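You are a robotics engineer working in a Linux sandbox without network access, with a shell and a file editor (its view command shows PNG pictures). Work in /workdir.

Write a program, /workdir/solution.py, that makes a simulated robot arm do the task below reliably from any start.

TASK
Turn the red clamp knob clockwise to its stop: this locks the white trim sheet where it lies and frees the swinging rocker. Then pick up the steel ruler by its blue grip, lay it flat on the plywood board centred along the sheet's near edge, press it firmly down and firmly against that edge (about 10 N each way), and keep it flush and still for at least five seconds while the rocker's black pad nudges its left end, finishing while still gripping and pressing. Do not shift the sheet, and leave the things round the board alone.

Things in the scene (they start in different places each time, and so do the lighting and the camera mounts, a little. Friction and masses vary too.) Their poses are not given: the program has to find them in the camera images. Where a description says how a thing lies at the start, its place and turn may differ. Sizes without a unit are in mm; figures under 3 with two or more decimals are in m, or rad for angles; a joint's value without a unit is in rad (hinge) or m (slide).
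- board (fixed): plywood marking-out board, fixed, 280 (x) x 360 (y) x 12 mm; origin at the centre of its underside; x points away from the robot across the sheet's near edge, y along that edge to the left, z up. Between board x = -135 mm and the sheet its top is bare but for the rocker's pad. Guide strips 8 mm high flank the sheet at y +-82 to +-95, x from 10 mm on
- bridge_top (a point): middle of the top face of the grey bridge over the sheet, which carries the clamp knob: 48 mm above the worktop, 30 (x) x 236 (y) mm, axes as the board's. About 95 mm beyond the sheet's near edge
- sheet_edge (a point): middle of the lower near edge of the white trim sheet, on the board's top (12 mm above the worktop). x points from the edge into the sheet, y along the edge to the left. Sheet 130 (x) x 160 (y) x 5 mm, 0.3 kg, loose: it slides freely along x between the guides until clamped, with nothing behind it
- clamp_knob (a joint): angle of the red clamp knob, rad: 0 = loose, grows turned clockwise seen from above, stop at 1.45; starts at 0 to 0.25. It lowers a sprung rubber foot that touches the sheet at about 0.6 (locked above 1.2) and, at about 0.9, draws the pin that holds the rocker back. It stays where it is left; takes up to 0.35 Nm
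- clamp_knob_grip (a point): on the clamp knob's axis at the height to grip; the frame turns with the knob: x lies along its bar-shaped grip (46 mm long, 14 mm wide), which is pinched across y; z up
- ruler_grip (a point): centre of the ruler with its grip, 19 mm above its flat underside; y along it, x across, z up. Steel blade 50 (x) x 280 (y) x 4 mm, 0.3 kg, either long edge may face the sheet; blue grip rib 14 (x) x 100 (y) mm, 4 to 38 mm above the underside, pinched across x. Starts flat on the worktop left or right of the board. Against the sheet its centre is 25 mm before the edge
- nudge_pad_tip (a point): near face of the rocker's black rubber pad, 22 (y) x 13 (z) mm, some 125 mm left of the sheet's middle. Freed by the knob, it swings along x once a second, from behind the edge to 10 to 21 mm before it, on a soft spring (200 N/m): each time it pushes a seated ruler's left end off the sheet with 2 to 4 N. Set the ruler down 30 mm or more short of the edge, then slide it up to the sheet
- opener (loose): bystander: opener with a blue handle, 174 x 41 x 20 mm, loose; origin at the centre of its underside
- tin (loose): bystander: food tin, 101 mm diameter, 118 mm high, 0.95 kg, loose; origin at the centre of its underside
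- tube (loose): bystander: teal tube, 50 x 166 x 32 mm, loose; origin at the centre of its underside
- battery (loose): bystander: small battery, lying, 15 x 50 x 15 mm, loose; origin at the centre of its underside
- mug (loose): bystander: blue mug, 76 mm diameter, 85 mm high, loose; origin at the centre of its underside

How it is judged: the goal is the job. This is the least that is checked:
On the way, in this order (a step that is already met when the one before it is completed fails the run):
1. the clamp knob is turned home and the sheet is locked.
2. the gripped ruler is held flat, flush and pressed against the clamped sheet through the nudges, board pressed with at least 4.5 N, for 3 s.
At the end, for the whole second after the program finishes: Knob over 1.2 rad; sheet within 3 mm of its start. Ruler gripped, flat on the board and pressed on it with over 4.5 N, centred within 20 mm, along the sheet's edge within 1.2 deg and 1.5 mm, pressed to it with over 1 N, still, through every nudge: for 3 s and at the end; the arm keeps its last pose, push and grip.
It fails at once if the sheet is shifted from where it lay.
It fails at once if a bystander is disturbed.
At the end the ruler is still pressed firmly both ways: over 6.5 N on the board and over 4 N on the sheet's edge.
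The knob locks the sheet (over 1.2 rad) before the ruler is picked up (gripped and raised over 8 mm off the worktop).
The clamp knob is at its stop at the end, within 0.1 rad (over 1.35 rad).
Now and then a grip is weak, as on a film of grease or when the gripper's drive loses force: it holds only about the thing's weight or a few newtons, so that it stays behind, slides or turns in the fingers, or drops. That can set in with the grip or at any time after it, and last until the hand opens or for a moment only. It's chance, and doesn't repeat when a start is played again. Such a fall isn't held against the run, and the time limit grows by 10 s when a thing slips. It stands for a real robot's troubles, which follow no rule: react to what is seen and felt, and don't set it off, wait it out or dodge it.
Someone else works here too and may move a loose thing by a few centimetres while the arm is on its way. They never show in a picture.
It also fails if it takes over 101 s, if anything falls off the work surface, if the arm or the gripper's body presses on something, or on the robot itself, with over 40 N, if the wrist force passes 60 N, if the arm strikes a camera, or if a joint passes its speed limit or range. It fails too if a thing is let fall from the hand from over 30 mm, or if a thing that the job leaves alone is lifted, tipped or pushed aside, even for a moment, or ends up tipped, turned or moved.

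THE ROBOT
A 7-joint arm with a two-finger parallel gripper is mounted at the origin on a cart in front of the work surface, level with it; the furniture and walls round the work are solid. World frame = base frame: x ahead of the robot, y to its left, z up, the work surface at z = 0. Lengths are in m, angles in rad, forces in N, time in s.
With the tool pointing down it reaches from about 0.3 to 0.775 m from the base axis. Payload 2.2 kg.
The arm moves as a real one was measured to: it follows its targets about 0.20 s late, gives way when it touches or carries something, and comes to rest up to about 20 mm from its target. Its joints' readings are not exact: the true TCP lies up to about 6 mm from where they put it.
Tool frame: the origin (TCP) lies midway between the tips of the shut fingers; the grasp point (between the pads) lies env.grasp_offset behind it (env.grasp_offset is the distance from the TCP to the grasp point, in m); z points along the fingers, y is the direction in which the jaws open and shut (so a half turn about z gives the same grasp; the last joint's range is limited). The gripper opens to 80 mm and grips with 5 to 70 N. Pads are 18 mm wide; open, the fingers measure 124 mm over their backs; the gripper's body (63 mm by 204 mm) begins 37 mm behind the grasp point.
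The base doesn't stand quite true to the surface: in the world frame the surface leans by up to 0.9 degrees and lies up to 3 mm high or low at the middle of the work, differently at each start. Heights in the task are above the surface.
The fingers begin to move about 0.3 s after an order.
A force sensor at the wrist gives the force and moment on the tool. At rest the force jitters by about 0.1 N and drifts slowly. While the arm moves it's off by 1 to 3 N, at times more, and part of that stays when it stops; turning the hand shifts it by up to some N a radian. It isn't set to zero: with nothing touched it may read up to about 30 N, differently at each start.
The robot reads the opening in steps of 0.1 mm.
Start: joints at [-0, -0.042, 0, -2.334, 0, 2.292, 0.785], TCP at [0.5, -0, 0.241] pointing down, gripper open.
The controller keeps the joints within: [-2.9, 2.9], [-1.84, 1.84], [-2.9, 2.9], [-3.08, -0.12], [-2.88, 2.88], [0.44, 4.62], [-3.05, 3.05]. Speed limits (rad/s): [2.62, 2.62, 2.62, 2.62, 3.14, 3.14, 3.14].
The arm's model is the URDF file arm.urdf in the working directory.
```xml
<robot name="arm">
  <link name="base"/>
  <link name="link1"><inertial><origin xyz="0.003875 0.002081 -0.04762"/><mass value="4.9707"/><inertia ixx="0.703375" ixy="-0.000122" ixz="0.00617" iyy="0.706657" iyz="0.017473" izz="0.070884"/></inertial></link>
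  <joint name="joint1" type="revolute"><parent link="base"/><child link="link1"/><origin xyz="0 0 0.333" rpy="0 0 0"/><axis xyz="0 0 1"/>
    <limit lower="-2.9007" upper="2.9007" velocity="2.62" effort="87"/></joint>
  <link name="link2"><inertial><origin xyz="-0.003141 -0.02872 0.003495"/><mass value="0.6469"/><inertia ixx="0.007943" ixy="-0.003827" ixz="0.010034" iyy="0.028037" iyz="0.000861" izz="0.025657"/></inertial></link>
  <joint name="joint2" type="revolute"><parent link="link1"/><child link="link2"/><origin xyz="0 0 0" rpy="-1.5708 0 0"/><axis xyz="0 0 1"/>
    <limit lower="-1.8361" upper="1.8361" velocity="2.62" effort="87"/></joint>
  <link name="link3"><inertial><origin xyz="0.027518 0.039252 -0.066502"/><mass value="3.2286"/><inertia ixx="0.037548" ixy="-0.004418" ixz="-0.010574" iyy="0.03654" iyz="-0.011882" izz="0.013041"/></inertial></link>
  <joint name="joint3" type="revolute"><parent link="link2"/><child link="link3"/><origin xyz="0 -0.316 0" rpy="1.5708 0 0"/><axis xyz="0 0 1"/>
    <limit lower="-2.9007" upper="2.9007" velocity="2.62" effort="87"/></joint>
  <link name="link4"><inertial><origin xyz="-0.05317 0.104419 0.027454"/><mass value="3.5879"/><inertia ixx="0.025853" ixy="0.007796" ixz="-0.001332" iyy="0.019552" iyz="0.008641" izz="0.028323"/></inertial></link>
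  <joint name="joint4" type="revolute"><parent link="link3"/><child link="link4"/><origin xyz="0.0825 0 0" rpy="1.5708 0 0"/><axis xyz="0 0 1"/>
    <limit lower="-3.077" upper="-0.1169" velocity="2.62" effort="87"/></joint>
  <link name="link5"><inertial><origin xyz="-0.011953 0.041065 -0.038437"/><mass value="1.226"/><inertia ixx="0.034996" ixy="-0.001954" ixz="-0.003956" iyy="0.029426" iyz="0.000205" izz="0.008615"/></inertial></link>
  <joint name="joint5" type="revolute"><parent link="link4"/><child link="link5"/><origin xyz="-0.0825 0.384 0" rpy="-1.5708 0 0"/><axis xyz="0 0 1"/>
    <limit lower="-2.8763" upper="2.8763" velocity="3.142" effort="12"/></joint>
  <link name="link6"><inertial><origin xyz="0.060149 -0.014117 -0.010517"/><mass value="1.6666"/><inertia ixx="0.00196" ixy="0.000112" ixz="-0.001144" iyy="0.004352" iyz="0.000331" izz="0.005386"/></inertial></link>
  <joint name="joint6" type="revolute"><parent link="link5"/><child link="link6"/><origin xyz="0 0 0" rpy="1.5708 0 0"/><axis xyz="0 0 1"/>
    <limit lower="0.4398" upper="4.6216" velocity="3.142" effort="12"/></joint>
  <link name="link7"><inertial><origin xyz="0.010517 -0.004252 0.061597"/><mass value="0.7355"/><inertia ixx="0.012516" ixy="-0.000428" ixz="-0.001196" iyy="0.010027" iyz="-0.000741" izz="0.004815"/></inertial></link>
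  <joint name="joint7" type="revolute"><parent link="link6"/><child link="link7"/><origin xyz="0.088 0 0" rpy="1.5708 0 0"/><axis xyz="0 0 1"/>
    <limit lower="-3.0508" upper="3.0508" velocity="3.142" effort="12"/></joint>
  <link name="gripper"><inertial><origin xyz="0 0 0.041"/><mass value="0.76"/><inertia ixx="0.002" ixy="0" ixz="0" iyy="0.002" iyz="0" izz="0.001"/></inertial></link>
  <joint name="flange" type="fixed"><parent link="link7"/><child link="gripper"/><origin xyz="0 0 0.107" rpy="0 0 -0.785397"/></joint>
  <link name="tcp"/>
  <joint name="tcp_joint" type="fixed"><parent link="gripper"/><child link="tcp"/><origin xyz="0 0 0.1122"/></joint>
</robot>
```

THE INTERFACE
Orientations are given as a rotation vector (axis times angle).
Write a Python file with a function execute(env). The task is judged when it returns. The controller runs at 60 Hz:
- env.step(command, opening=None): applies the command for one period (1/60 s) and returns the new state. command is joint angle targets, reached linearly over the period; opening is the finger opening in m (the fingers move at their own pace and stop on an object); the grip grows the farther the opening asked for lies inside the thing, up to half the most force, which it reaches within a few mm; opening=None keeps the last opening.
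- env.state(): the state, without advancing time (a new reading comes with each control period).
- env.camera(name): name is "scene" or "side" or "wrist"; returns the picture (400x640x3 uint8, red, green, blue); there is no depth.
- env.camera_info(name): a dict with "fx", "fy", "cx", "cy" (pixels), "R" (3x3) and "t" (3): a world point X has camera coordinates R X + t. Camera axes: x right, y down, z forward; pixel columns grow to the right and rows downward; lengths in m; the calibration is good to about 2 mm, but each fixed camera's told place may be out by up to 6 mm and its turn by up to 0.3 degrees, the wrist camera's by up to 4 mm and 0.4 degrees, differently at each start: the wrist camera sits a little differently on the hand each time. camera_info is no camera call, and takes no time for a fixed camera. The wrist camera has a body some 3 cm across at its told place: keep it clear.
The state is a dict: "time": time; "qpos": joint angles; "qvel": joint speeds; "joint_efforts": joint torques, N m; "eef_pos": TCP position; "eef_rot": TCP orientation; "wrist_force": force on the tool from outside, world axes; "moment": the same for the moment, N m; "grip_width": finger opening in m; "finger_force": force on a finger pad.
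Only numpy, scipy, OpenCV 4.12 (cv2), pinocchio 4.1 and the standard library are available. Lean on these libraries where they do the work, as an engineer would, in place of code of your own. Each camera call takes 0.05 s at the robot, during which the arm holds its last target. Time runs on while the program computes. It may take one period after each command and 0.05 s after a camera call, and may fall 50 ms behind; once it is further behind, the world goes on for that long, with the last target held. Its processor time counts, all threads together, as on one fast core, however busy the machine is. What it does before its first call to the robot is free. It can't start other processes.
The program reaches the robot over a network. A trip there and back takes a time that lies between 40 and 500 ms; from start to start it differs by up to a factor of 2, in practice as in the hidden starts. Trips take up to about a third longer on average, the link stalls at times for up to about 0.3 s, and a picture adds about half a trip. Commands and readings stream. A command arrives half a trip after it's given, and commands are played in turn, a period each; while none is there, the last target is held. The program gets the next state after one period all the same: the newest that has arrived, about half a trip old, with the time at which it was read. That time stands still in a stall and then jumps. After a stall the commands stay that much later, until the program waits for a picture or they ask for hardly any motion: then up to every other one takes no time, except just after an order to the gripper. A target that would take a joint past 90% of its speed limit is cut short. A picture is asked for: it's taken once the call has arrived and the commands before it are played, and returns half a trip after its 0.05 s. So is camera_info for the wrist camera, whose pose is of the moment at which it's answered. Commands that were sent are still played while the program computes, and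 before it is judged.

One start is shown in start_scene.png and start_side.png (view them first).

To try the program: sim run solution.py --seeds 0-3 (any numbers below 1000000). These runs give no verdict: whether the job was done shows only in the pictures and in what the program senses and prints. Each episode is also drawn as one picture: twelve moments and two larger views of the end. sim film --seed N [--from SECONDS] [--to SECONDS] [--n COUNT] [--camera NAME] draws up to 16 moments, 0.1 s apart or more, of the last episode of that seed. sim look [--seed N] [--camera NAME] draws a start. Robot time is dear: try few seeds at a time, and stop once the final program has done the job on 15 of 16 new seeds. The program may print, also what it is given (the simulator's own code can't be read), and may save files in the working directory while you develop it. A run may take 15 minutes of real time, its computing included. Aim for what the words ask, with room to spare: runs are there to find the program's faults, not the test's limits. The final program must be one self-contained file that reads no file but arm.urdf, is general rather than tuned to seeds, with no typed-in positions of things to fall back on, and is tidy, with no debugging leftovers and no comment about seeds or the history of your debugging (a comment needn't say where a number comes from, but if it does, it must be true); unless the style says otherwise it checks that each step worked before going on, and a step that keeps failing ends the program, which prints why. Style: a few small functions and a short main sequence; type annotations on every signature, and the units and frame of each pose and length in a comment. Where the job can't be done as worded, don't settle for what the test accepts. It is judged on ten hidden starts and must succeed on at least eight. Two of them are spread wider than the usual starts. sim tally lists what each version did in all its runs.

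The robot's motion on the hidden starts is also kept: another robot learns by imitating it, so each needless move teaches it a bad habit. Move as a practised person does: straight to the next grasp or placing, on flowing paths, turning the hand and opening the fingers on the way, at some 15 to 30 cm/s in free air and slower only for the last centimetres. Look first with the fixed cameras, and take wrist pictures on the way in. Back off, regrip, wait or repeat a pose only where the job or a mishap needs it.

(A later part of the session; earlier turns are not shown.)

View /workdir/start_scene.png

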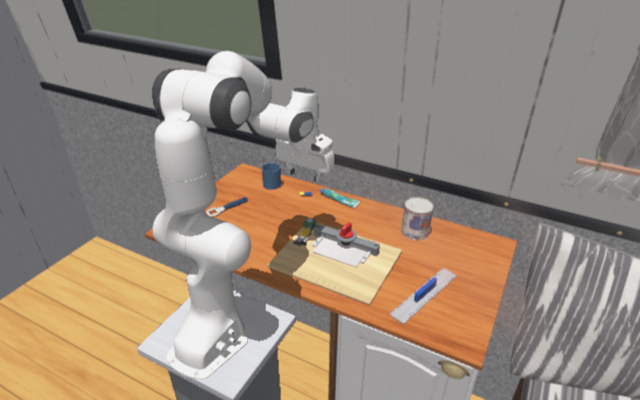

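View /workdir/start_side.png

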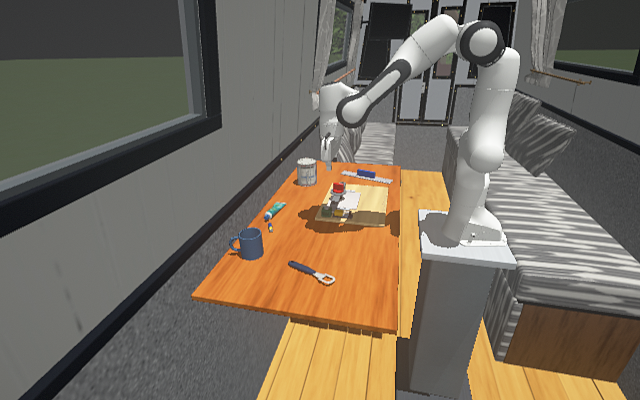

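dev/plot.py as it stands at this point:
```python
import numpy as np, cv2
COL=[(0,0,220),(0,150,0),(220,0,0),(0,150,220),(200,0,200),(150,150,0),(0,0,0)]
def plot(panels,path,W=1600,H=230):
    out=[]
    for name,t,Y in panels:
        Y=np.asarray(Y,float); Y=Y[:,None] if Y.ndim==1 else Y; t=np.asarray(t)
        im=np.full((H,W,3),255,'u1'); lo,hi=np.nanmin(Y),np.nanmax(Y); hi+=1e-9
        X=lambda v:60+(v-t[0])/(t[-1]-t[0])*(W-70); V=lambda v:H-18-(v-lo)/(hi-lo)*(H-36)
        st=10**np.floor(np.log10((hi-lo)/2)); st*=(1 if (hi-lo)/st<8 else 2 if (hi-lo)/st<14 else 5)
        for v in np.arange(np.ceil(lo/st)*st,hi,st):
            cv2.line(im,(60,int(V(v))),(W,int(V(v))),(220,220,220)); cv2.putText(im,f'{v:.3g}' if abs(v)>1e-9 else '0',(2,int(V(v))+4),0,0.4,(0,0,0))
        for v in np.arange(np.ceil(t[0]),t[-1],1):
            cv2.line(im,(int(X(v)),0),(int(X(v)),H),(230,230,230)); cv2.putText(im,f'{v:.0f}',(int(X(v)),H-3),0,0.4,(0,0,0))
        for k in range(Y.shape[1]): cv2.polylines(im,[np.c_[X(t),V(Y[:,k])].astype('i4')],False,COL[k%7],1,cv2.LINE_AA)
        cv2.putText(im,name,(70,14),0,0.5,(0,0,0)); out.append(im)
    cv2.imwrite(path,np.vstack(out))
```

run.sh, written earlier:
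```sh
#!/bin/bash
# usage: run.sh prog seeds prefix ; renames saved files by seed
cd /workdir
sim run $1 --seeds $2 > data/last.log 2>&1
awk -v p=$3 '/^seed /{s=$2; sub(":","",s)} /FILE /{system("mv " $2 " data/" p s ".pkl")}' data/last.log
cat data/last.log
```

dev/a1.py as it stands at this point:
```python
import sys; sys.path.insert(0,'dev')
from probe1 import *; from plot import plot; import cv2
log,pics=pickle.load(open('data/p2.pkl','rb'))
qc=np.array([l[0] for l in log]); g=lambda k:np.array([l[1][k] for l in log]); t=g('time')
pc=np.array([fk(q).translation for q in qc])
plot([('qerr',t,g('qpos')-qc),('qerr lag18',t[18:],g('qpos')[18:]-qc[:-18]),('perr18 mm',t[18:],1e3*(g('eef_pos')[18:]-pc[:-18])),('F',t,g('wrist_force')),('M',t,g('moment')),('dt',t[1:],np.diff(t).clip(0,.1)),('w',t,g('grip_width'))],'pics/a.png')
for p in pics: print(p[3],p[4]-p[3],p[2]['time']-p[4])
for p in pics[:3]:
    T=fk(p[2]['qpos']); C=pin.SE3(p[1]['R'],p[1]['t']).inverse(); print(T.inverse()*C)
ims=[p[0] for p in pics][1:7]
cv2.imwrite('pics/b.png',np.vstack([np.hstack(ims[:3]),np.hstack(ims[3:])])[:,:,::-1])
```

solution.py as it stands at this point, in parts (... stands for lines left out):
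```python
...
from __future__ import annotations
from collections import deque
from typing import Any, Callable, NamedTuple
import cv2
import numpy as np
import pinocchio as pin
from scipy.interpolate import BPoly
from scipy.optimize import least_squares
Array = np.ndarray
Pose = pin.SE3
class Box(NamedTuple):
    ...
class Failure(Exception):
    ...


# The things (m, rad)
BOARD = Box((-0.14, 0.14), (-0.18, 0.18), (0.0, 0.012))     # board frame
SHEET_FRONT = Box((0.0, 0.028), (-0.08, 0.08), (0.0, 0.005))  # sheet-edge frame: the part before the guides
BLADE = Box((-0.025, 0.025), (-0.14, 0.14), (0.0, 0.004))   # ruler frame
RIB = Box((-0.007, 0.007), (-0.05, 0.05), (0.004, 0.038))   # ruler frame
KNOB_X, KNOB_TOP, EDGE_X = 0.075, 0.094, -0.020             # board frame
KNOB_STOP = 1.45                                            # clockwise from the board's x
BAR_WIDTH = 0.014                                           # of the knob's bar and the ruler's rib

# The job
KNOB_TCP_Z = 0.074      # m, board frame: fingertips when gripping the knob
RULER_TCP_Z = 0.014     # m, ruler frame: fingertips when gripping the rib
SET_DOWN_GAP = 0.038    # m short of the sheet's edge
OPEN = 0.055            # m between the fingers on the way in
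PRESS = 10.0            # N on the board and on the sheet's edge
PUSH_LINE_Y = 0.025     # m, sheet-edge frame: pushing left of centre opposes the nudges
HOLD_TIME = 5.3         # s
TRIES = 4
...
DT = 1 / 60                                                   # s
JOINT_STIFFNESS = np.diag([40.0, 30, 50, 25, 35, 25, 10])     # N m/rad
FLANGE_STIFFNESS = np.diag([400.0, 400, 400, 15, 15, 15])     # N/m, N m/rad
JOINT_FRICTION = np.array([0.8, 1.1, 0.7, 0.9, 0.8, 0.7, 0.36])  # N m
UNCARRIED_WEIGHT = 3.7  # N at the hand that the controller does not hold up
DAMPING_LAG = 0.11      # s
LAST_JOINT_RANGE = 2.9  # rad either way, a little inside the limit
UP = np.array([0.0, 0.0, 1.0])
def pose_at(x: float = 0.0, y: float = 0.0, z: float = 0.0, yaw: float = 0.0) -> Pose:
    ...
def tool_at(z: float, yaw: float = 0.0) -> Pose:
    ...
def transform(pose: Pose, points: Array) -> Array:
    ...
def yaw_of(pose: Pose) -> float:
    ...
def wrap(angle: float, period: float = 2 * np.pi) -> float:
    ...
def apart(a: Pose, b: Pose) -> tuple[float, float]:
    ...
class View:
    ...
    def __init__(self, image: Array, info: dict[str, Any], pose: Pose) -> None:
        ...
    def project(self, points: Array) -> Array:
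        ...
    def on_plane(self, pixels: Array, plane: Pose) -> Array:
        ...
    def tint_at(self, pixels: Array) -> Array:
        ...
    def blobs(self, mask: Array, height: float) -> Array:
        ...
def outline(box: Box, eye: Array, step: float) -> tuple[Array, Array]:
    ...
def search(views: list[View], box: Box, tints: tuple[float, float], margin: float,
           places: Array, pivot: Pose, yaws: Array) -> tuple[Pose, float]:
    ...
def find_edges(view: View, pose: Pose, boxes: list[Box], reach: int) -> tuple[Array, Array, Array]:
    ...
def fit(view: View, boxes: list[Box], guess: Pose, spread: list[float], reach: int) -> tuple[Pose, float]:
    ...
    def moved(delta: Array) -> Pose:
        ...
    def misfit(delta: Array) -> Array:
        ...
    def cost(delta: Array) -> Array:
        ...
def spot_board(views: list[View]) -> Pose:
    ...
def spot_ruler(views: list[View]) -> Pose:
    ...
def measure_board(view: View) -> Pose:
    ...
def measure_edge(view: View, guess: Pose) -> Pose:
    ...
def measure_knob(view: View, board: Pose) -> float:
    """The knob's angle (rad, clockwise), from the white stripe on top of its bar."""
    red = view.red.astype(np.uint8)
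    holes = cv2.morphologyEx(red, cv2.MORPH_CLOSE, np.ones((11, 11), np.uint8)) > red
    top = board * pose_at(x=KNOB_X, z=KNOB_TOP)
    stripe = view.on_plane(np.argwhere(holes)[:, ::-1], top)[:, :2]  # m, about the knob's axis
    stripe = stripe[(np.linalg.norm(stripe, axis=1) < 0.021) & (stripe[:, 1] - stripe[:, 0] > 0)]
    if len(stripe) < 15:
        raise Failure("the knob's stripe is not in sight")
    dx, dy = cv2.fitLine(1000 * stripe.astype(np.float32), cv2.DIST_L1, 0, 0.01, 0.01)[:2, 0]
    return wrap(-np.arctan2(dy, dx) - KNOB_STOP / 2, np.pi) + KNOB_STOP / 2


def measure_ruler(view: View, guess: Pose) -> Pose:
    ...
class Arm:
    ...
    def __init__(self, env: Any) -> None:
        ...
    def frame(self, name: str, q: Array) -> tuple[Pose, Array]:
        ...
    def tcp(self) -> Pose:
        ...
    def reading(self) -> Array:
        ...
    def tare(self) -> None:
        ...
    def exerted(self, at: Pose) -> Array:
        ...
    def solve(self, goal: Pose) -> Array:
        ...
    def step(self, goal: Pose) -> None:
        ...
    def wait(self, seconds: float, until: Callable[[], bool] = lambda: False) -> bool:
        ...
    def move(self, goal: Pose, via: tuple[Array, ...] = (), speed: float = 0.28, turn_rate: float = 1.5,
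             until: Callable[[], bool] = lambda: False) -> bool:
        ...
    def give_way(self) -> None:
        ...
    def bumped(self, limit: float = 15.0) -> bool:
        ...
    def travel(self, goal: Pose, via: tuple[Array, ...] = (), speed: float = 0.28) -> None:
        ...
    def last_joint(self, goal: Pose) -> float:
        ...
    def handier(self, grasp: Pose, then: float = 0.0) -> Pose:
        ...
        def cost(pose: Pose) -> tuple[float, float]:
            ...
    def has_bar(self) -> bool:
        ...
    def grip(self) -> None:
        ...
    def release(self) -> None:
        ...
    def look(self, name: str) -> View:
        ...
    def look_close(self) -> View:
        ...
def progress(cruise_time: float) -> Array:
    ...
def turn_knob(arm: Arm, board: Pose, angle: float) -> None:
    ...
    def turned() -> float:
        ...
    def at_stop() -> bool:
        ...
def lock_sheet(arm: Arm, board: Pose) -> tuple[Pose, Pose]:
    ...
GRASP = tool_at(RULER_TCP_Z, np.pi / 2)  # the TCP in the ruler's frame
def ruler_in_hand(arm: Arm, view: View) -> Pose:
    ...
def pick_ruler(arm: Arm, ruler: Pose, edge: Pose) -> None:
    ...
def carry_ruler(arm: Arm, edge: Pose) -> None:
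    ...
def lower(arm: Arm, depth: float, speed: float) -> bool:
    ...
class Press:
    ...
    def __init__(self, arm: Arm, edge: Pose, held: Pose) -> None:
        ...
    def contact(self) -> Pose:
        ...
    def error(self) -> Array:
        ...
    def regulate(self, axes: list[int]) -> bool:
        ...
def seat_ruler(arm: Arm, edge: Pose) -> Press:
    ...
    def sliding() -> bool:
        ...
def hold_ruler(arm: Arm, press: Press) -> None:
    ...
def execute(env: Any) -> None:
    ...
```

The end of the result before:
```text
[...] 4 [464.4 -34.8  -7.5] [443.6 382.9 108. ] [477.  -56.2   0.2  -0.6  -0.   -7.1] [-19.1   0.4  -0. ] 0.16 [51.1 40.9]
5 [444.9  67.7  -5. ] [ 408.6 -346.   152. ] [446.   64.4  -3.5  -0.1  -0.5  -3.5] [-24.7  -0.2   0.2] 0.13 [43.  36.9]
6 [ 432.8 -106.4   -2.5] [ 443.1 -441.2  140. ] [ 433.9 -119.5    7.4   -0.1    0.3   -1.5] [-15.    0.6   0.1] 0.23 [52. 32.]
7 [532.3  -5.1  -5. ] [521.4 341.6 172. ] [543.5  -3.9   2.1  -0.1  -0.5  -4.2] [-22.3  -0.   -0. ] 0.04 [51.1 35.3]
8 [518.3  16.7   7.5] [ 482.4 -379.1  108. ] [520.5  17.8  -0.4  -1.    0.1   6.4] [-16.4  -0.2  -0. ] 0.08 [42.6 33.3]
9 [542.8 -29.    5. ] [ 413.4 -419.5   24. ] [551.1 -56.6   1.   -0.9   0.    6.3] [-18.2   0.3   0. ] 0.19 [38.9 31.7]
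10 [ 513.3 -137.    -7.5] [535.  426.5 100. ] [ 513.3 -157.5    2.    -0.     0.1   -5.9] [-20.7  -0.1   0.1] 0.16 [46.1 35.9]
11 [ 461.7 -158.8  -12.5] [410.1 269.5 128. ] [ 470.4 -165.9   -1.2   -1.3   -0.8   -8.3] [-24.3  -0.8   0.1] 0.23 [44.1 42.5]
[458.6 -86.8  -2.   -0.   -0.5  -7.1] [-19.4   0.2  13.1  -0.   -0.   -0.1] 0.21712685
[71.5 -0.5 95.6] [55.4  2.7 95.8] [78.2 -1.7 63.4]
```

```bash
cd /workdir; sed -i 's/0.075, 0.094, -0.020/0.075, 0.096, -0.020/' solution.py; cat > dev/v.py <<'E'
import sys,pickle; sys.path.insert(0,'dev'); sys.path.insert(0,'.')
from plot import plot; import numpy as np, cv2, pinocchio as pin
L=pickle.load(open(f'data/r{sys.argv[1]}.pkl','rb')); a,b=(float(x) for x in sys.argv[2:4]) if len(sys.argv)>3 else (0,999)
st=[s for s in L['steps'] if a<=s[0]['time']<=b]; g=lambda k:np.array([s[0][k] for s in st]); t=g('time')
G=np.array([s[1] for s in st]); lag=12
Gl=np.r_[G[:1].repeat(lag,0),G[:-lag]]
re=np.degrees([pin.log3(pin.exp3(r)@x[:3,:3].T) for r,x in zip(g('eef_rot'),Gl)]); Z=np.array([s[4] for s in st])
P=[('pos',t,g('eef_pos')),('perr mm',t,(1e3*(g('eef_pos')-Gl[:,:3,3])).clip(-15,15)),('rerr deg',t,re.clip(-3,3)),('F',t,g('wrist_force')-Z[:,:3]),('M',t,g('moment')-Z[:,3:]),('width mm, finger N',t,np.c_[g('grip_width')*1e3,g('finger_force')].clip(0,60))]
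pr=[p for p in L['press'] if a<=p[0]<=b]
if pr:
    tp=np.array([p[0] for p in pr]); W=np.array([p[1] for p in pr]); X=np.array([p[4] for p in pr]); T=np.array([p[3] for p in pr]); X[:,5]=(X[:,5]+90)%180-90; X[:,0]+=25
    P+=[('press F',tp,W[:,:3]),('press M',tp,W[:,3:]),('trim (F/10)',tp,T*[.1,.1,.1,1,1,1]),('ruler xyz mm',tp,X[:,:3].clip(-6,6)),('ruler rpy',tp,X[:,3:])]
plot(P,'pics/a.png',H=170)
ims=[v[2] for v in L['views'] if v[0]=='wrist']; ims+=[ims[0]*0]*(-len(ims)%3)
cv2.imwrite('pics/b.png',np.vstack([np.hstack(ims[i:i+3]) for i in range(0,len(ims),3)])[:,:,::-1])
E
dev/run.sh dev/h.py 2 r; python dev/v.py 2
```

View /workdir/pics/a.png

View /workdir/pics/b.png

```text
seed 2: ran (2.1 s, 0.06 s of it while the program computed)
  peaks (forces smoothed over 0.04 s; joint_speed as a share of its limit): {'wrist_N': 0.04, 'joint_speed': 0.0}
  printed:
      0.0-  0.0 search [447.43 -64.45   0.     0.     0.    -7.5 ] 1.611
      0.0-  0.0 search [ 482.9  -466.48    0.      0.     -0.    172.  ] 1.154
    Traceback (most recent call last):
      File "/workdir/dev/h.py", line 39, in run
        try: (body or S.execute)(E)
             ~~~~~~~~~~~~~~~~~~~^^^
      File "solution.py", line 599, in execute
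        board, edge = lock_sheet(arm, board)
                      ~~~~~~~~~~^^^^^^^^^^^^
      File "solution.py", line 466, in lock_sheet
        arm.travel(above, (np.r_[arm.goal.translation[:2], above.translation[2]],) * (arm.goal.translation[2] < 0.12))
                          ~~~~~~~~~~~~~~~~~~~~~~~~~~~~~~~~~~~~~~~~~~~~~~~~~~~~~~~~~^~~~~~~~~~~~~~~~~~~~~~~~~~~~~~~~~~
    TypeError: can't multiply sequence by non-int of type 'numpy.bool'
    FILE data/tmp_1316.pkl
seed 2 drawn, picture: /workdir/pics/film_14_2.png
1 run
/workdir/dev/plot.py:8: RuntimeWarning: invalid value encountered in divide
  X=lambda v:60+(v-t[0])/(t[-1]-t[0])*(W-70); V=lambda v:H-18-(v-lo)/(hi-lo)*(H-36)
/workdir/dev/plot.py:14: RuntimeWarning: invalid value encountered in cast
  for k in range(Y.shape[1]): cv2.polylines(im,[np.c_[X(t),V(Y[:,k])].astype('i4')],False,COL[k%7],1,cv2.LINE_AA)
Traceback (most recent call last):
  File "/workdir/dev/v.py", line 13, in <module>
    plot(P,'pics/a.png',H=170)
    ~~~~^^^^^^^^^^^^^^^^^^^^^^
  File "/workdir/dev/plot.py", line 14, in plot
    for k in range(Y.shape[1]): cv2.polylines(im,[np.c_[X(t),V(Y[:,k])].astype('i4')],False,COL[k%7],1,cv2.LINE_AA)
                                                  ~~~~~^^^^^^^^^^^^^^^^
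ValueError: all the input array dimensions except for the concatenation axis must match exactly, but along dimension 0, the array at index 0 has size 1 and the array at index 1 has size 12
```

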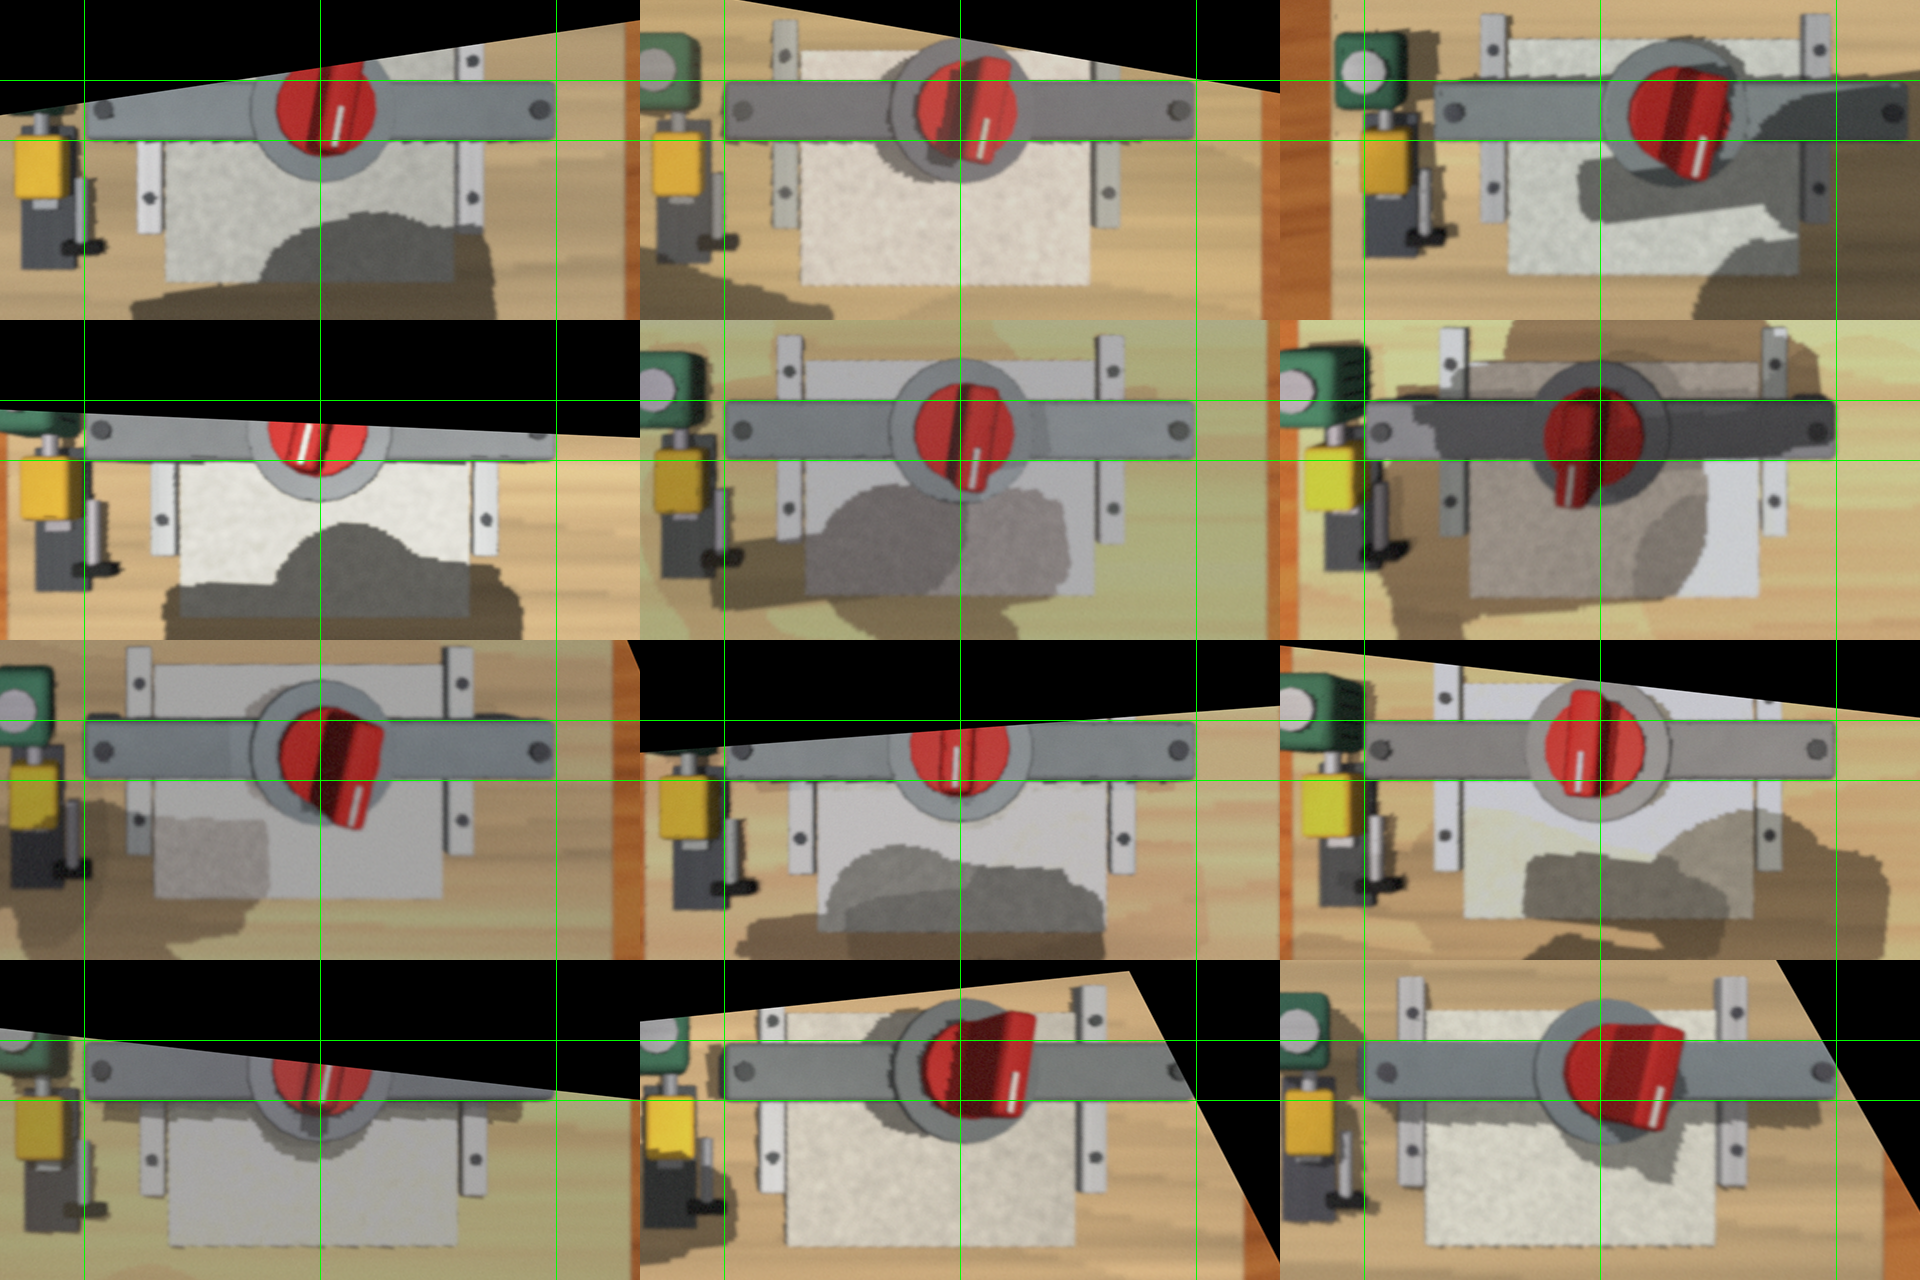

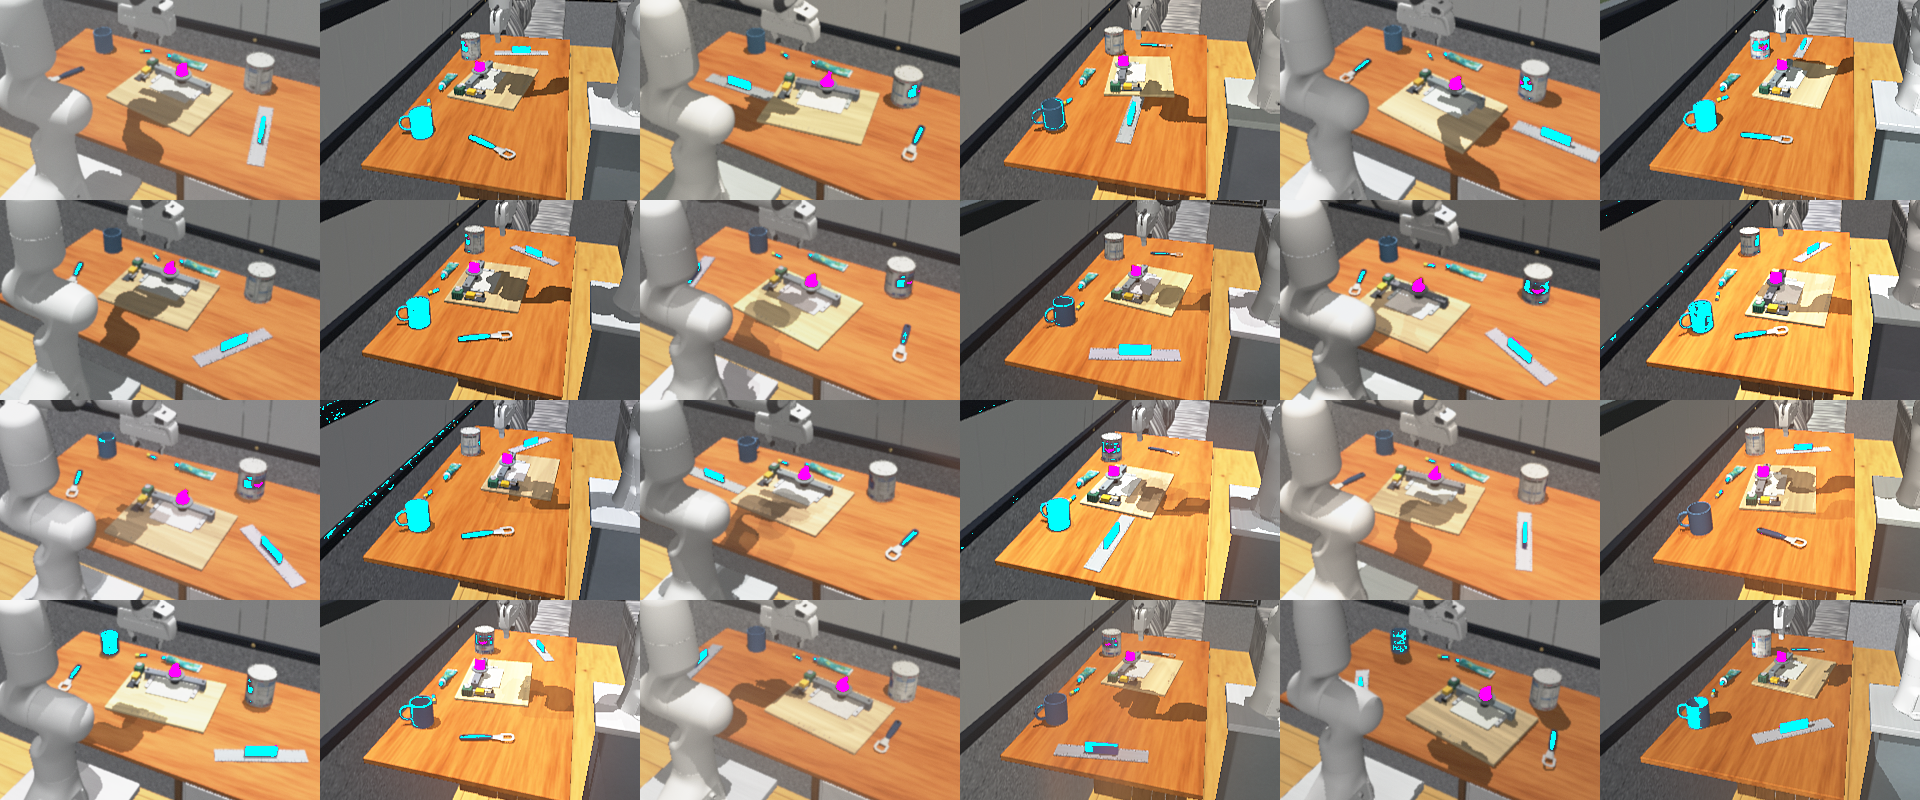

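```bash
cd /workdir; python - <<'E'
s=open('solution.py').read()
s=s.replace("arm.travel(above, (np.r_[arm.goal.translation[:2], above.translation[2]],) * (arm.goal.translation[2] < 0.12))","arm.travel(above)")
open('solution.py','w').write(s)
E
dev/run.sh dev/h.py 2 r; python dev/v.py 2
```

```text
seed 2: ran (3.18 s, 0.07 s of it while the program computed)
  peaks (forces smoothed over 0.04 s; joint_speed as a share of its limit): {'wrist_N': 2.16, 'joint_speed': 0.2}
  printed:
      0.0-  0.0 search [447.43 -64.45   0.     0.     0.    -7.5 ] 1.611
      0.0-  0.0 search [ 482.9  -466.48    0.      0.     -0.    172.  ] 1.154
      1.6-  1.6 search [463.87 -83.68   0.     0.     0.   -10.  ] 0.639
      1.6-  1.6 fit [459.58 -86.98  -2.6   -0.07  -0.43  -7.1 ] 0.942
      1.6-  1.6 fit [440.59 -84.61  10.82  -0.07  -0.43  -7.2 ] 0.62
      1.6-  1.6 measure_knob 
    Traceback (most recent call last):
      File "/workdir/dev/h.py", line 39, in run
        try: (body or S.execute)(E)
             ~~~~~~~~~~~~~~~~~~~^^^
      File "solution.py", line 599, in execute
        board, edge = lock_sheet(arm, board)
                      ~~~~~~~~~~^^^^^^^^^^^^
      File "solution.py", line 470, in lock_sheet
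        turn_knob(arm, board, measure_knob(view, board))
        ~~~~~~~~~^^^^^^^^^^^^^^^^^^^^^^^^^^^^^^^^^^^^^^^
      File "/workdir/dev/h.py", line 32, in g
        try: r=f(*a,**k)
               ~^^^^^^^^
      File "solution.py", line 442, in turn_knob
        grasp = arm.handier(axis * tool_at(KNOB_TCP_Z, -angle), then=KNOB_STOP - angle)
                                   ~~~~~~~^^^^^^^^^^^^^^^^^^^^
      File "solution.py", line 71, in tool_at
        return Pose(pin.rpy.rpyToMatrix(np.pi, 0.0, yaw), z * UP)
                    ~~~~~~~~~~~~~~~~~~~^^^^^^^^^^^^^^^^^
    Boost.Python.ArgumentError: Python argument types in
        None.rpyToMatrix(float, float, numpy.float32)
    did not match C++ signature:
        rpyToMatrix(Eigen::MatrixBase<Eigen::Matrix<double, 3, 1, 0, 3, 1> > rpy)
        rpyToMatrix(double roll, double pitch, double yaw)
    FILE data/tmp_1368.pkl
seed 2 drawn, picture: /workdir/pics/film_15_2.png
1 run
```

```bash
cd /workdir; sed -i 's/0, 0.01, 0.01)\[:2, 0\]/0, 0.01, 0.01)[:2, 0].tolist()/' solution.py; dev/run.sh dev/h.py 2 r; python dev/v.py 2
```

```text
seed 2: ran (26.96 s, 0.15 s of it while the program computed)
  peaks (forces smoothed over 0.04 s; joint_speed as a share of its limit): {'wrist_N': 16.43, 'joint_speed': 0.41}; upsets: ['ruler was moved 19 mm at 7.5 s']
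  printed:
      0.0-  0.0 search [447.43 -64.45   0.     0.     0.    -7.5 ] 1.611
      0.0-  0.0 search [ 482.9  -466.48    0.      0.     -0.    172.  ] 1.154
      1.5-  1.5 search [463.71 -83.61   0.     0.     0.   -10.  ] 0.639
      1.5-  1.5 fit [459.29 -86.93  -2.71  -0.07  -0.42  -7.08] 0.942
      1.5-  1.5 fit [440.24 -84.56  10.65  -0.07  -0.42  -7.17] 0.64
      1.5-  1.5 measure_knob 0.21
      1.5-  5.5 turn_knob 
      8.3-  8.3 search [ 505.06 -488.35    0.      0.     -0.      0.  ] 0.615
      8.3-  8.3 fit [ 505.54 -481.53   -4.52   -0.45   -2.07   -3.81] 0.833
      6.0- 10.7 pick_ruler 
     10.7- 13.2 carry_ruler 
     13.3- 13.3 fit [373.21 -71.11  26.     0.66  -0.17 172.76] 0.889
     13.3- 13.3 ruler_in_hand [  -1.74    1.72   14.91 -179.39   -0.07   90.08]
     13.3- 13.3 fit [441.73 -84.74  10.67  -0.07  -0.42  -7.3 ] 0.37
     13.2- 17.2 seat_ruler 
     25.3- 25.3 fit [416.33 -81.81   9.86  -0.06   1.83 173.07] 0.694
     25.3- 25.3 ruler_in_hand [  -1.61    1.73   13.85 -179.72   -0.44   89.82]
      R =
      -0.999677  0.00647103  -0.0245718
    -0.00641286   -0.999976 -0.00244513
      -0.024587 -0.00228677    0.999695
      p =   -0.0255651 -0.000319383 -0.000625891
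    
     17.2- 25.3 hold_ruler 
    FILE data/tmp_1410.pkl
seed 2 drawn, picture: /workdir/pics/film_16_2.png
1 run
```

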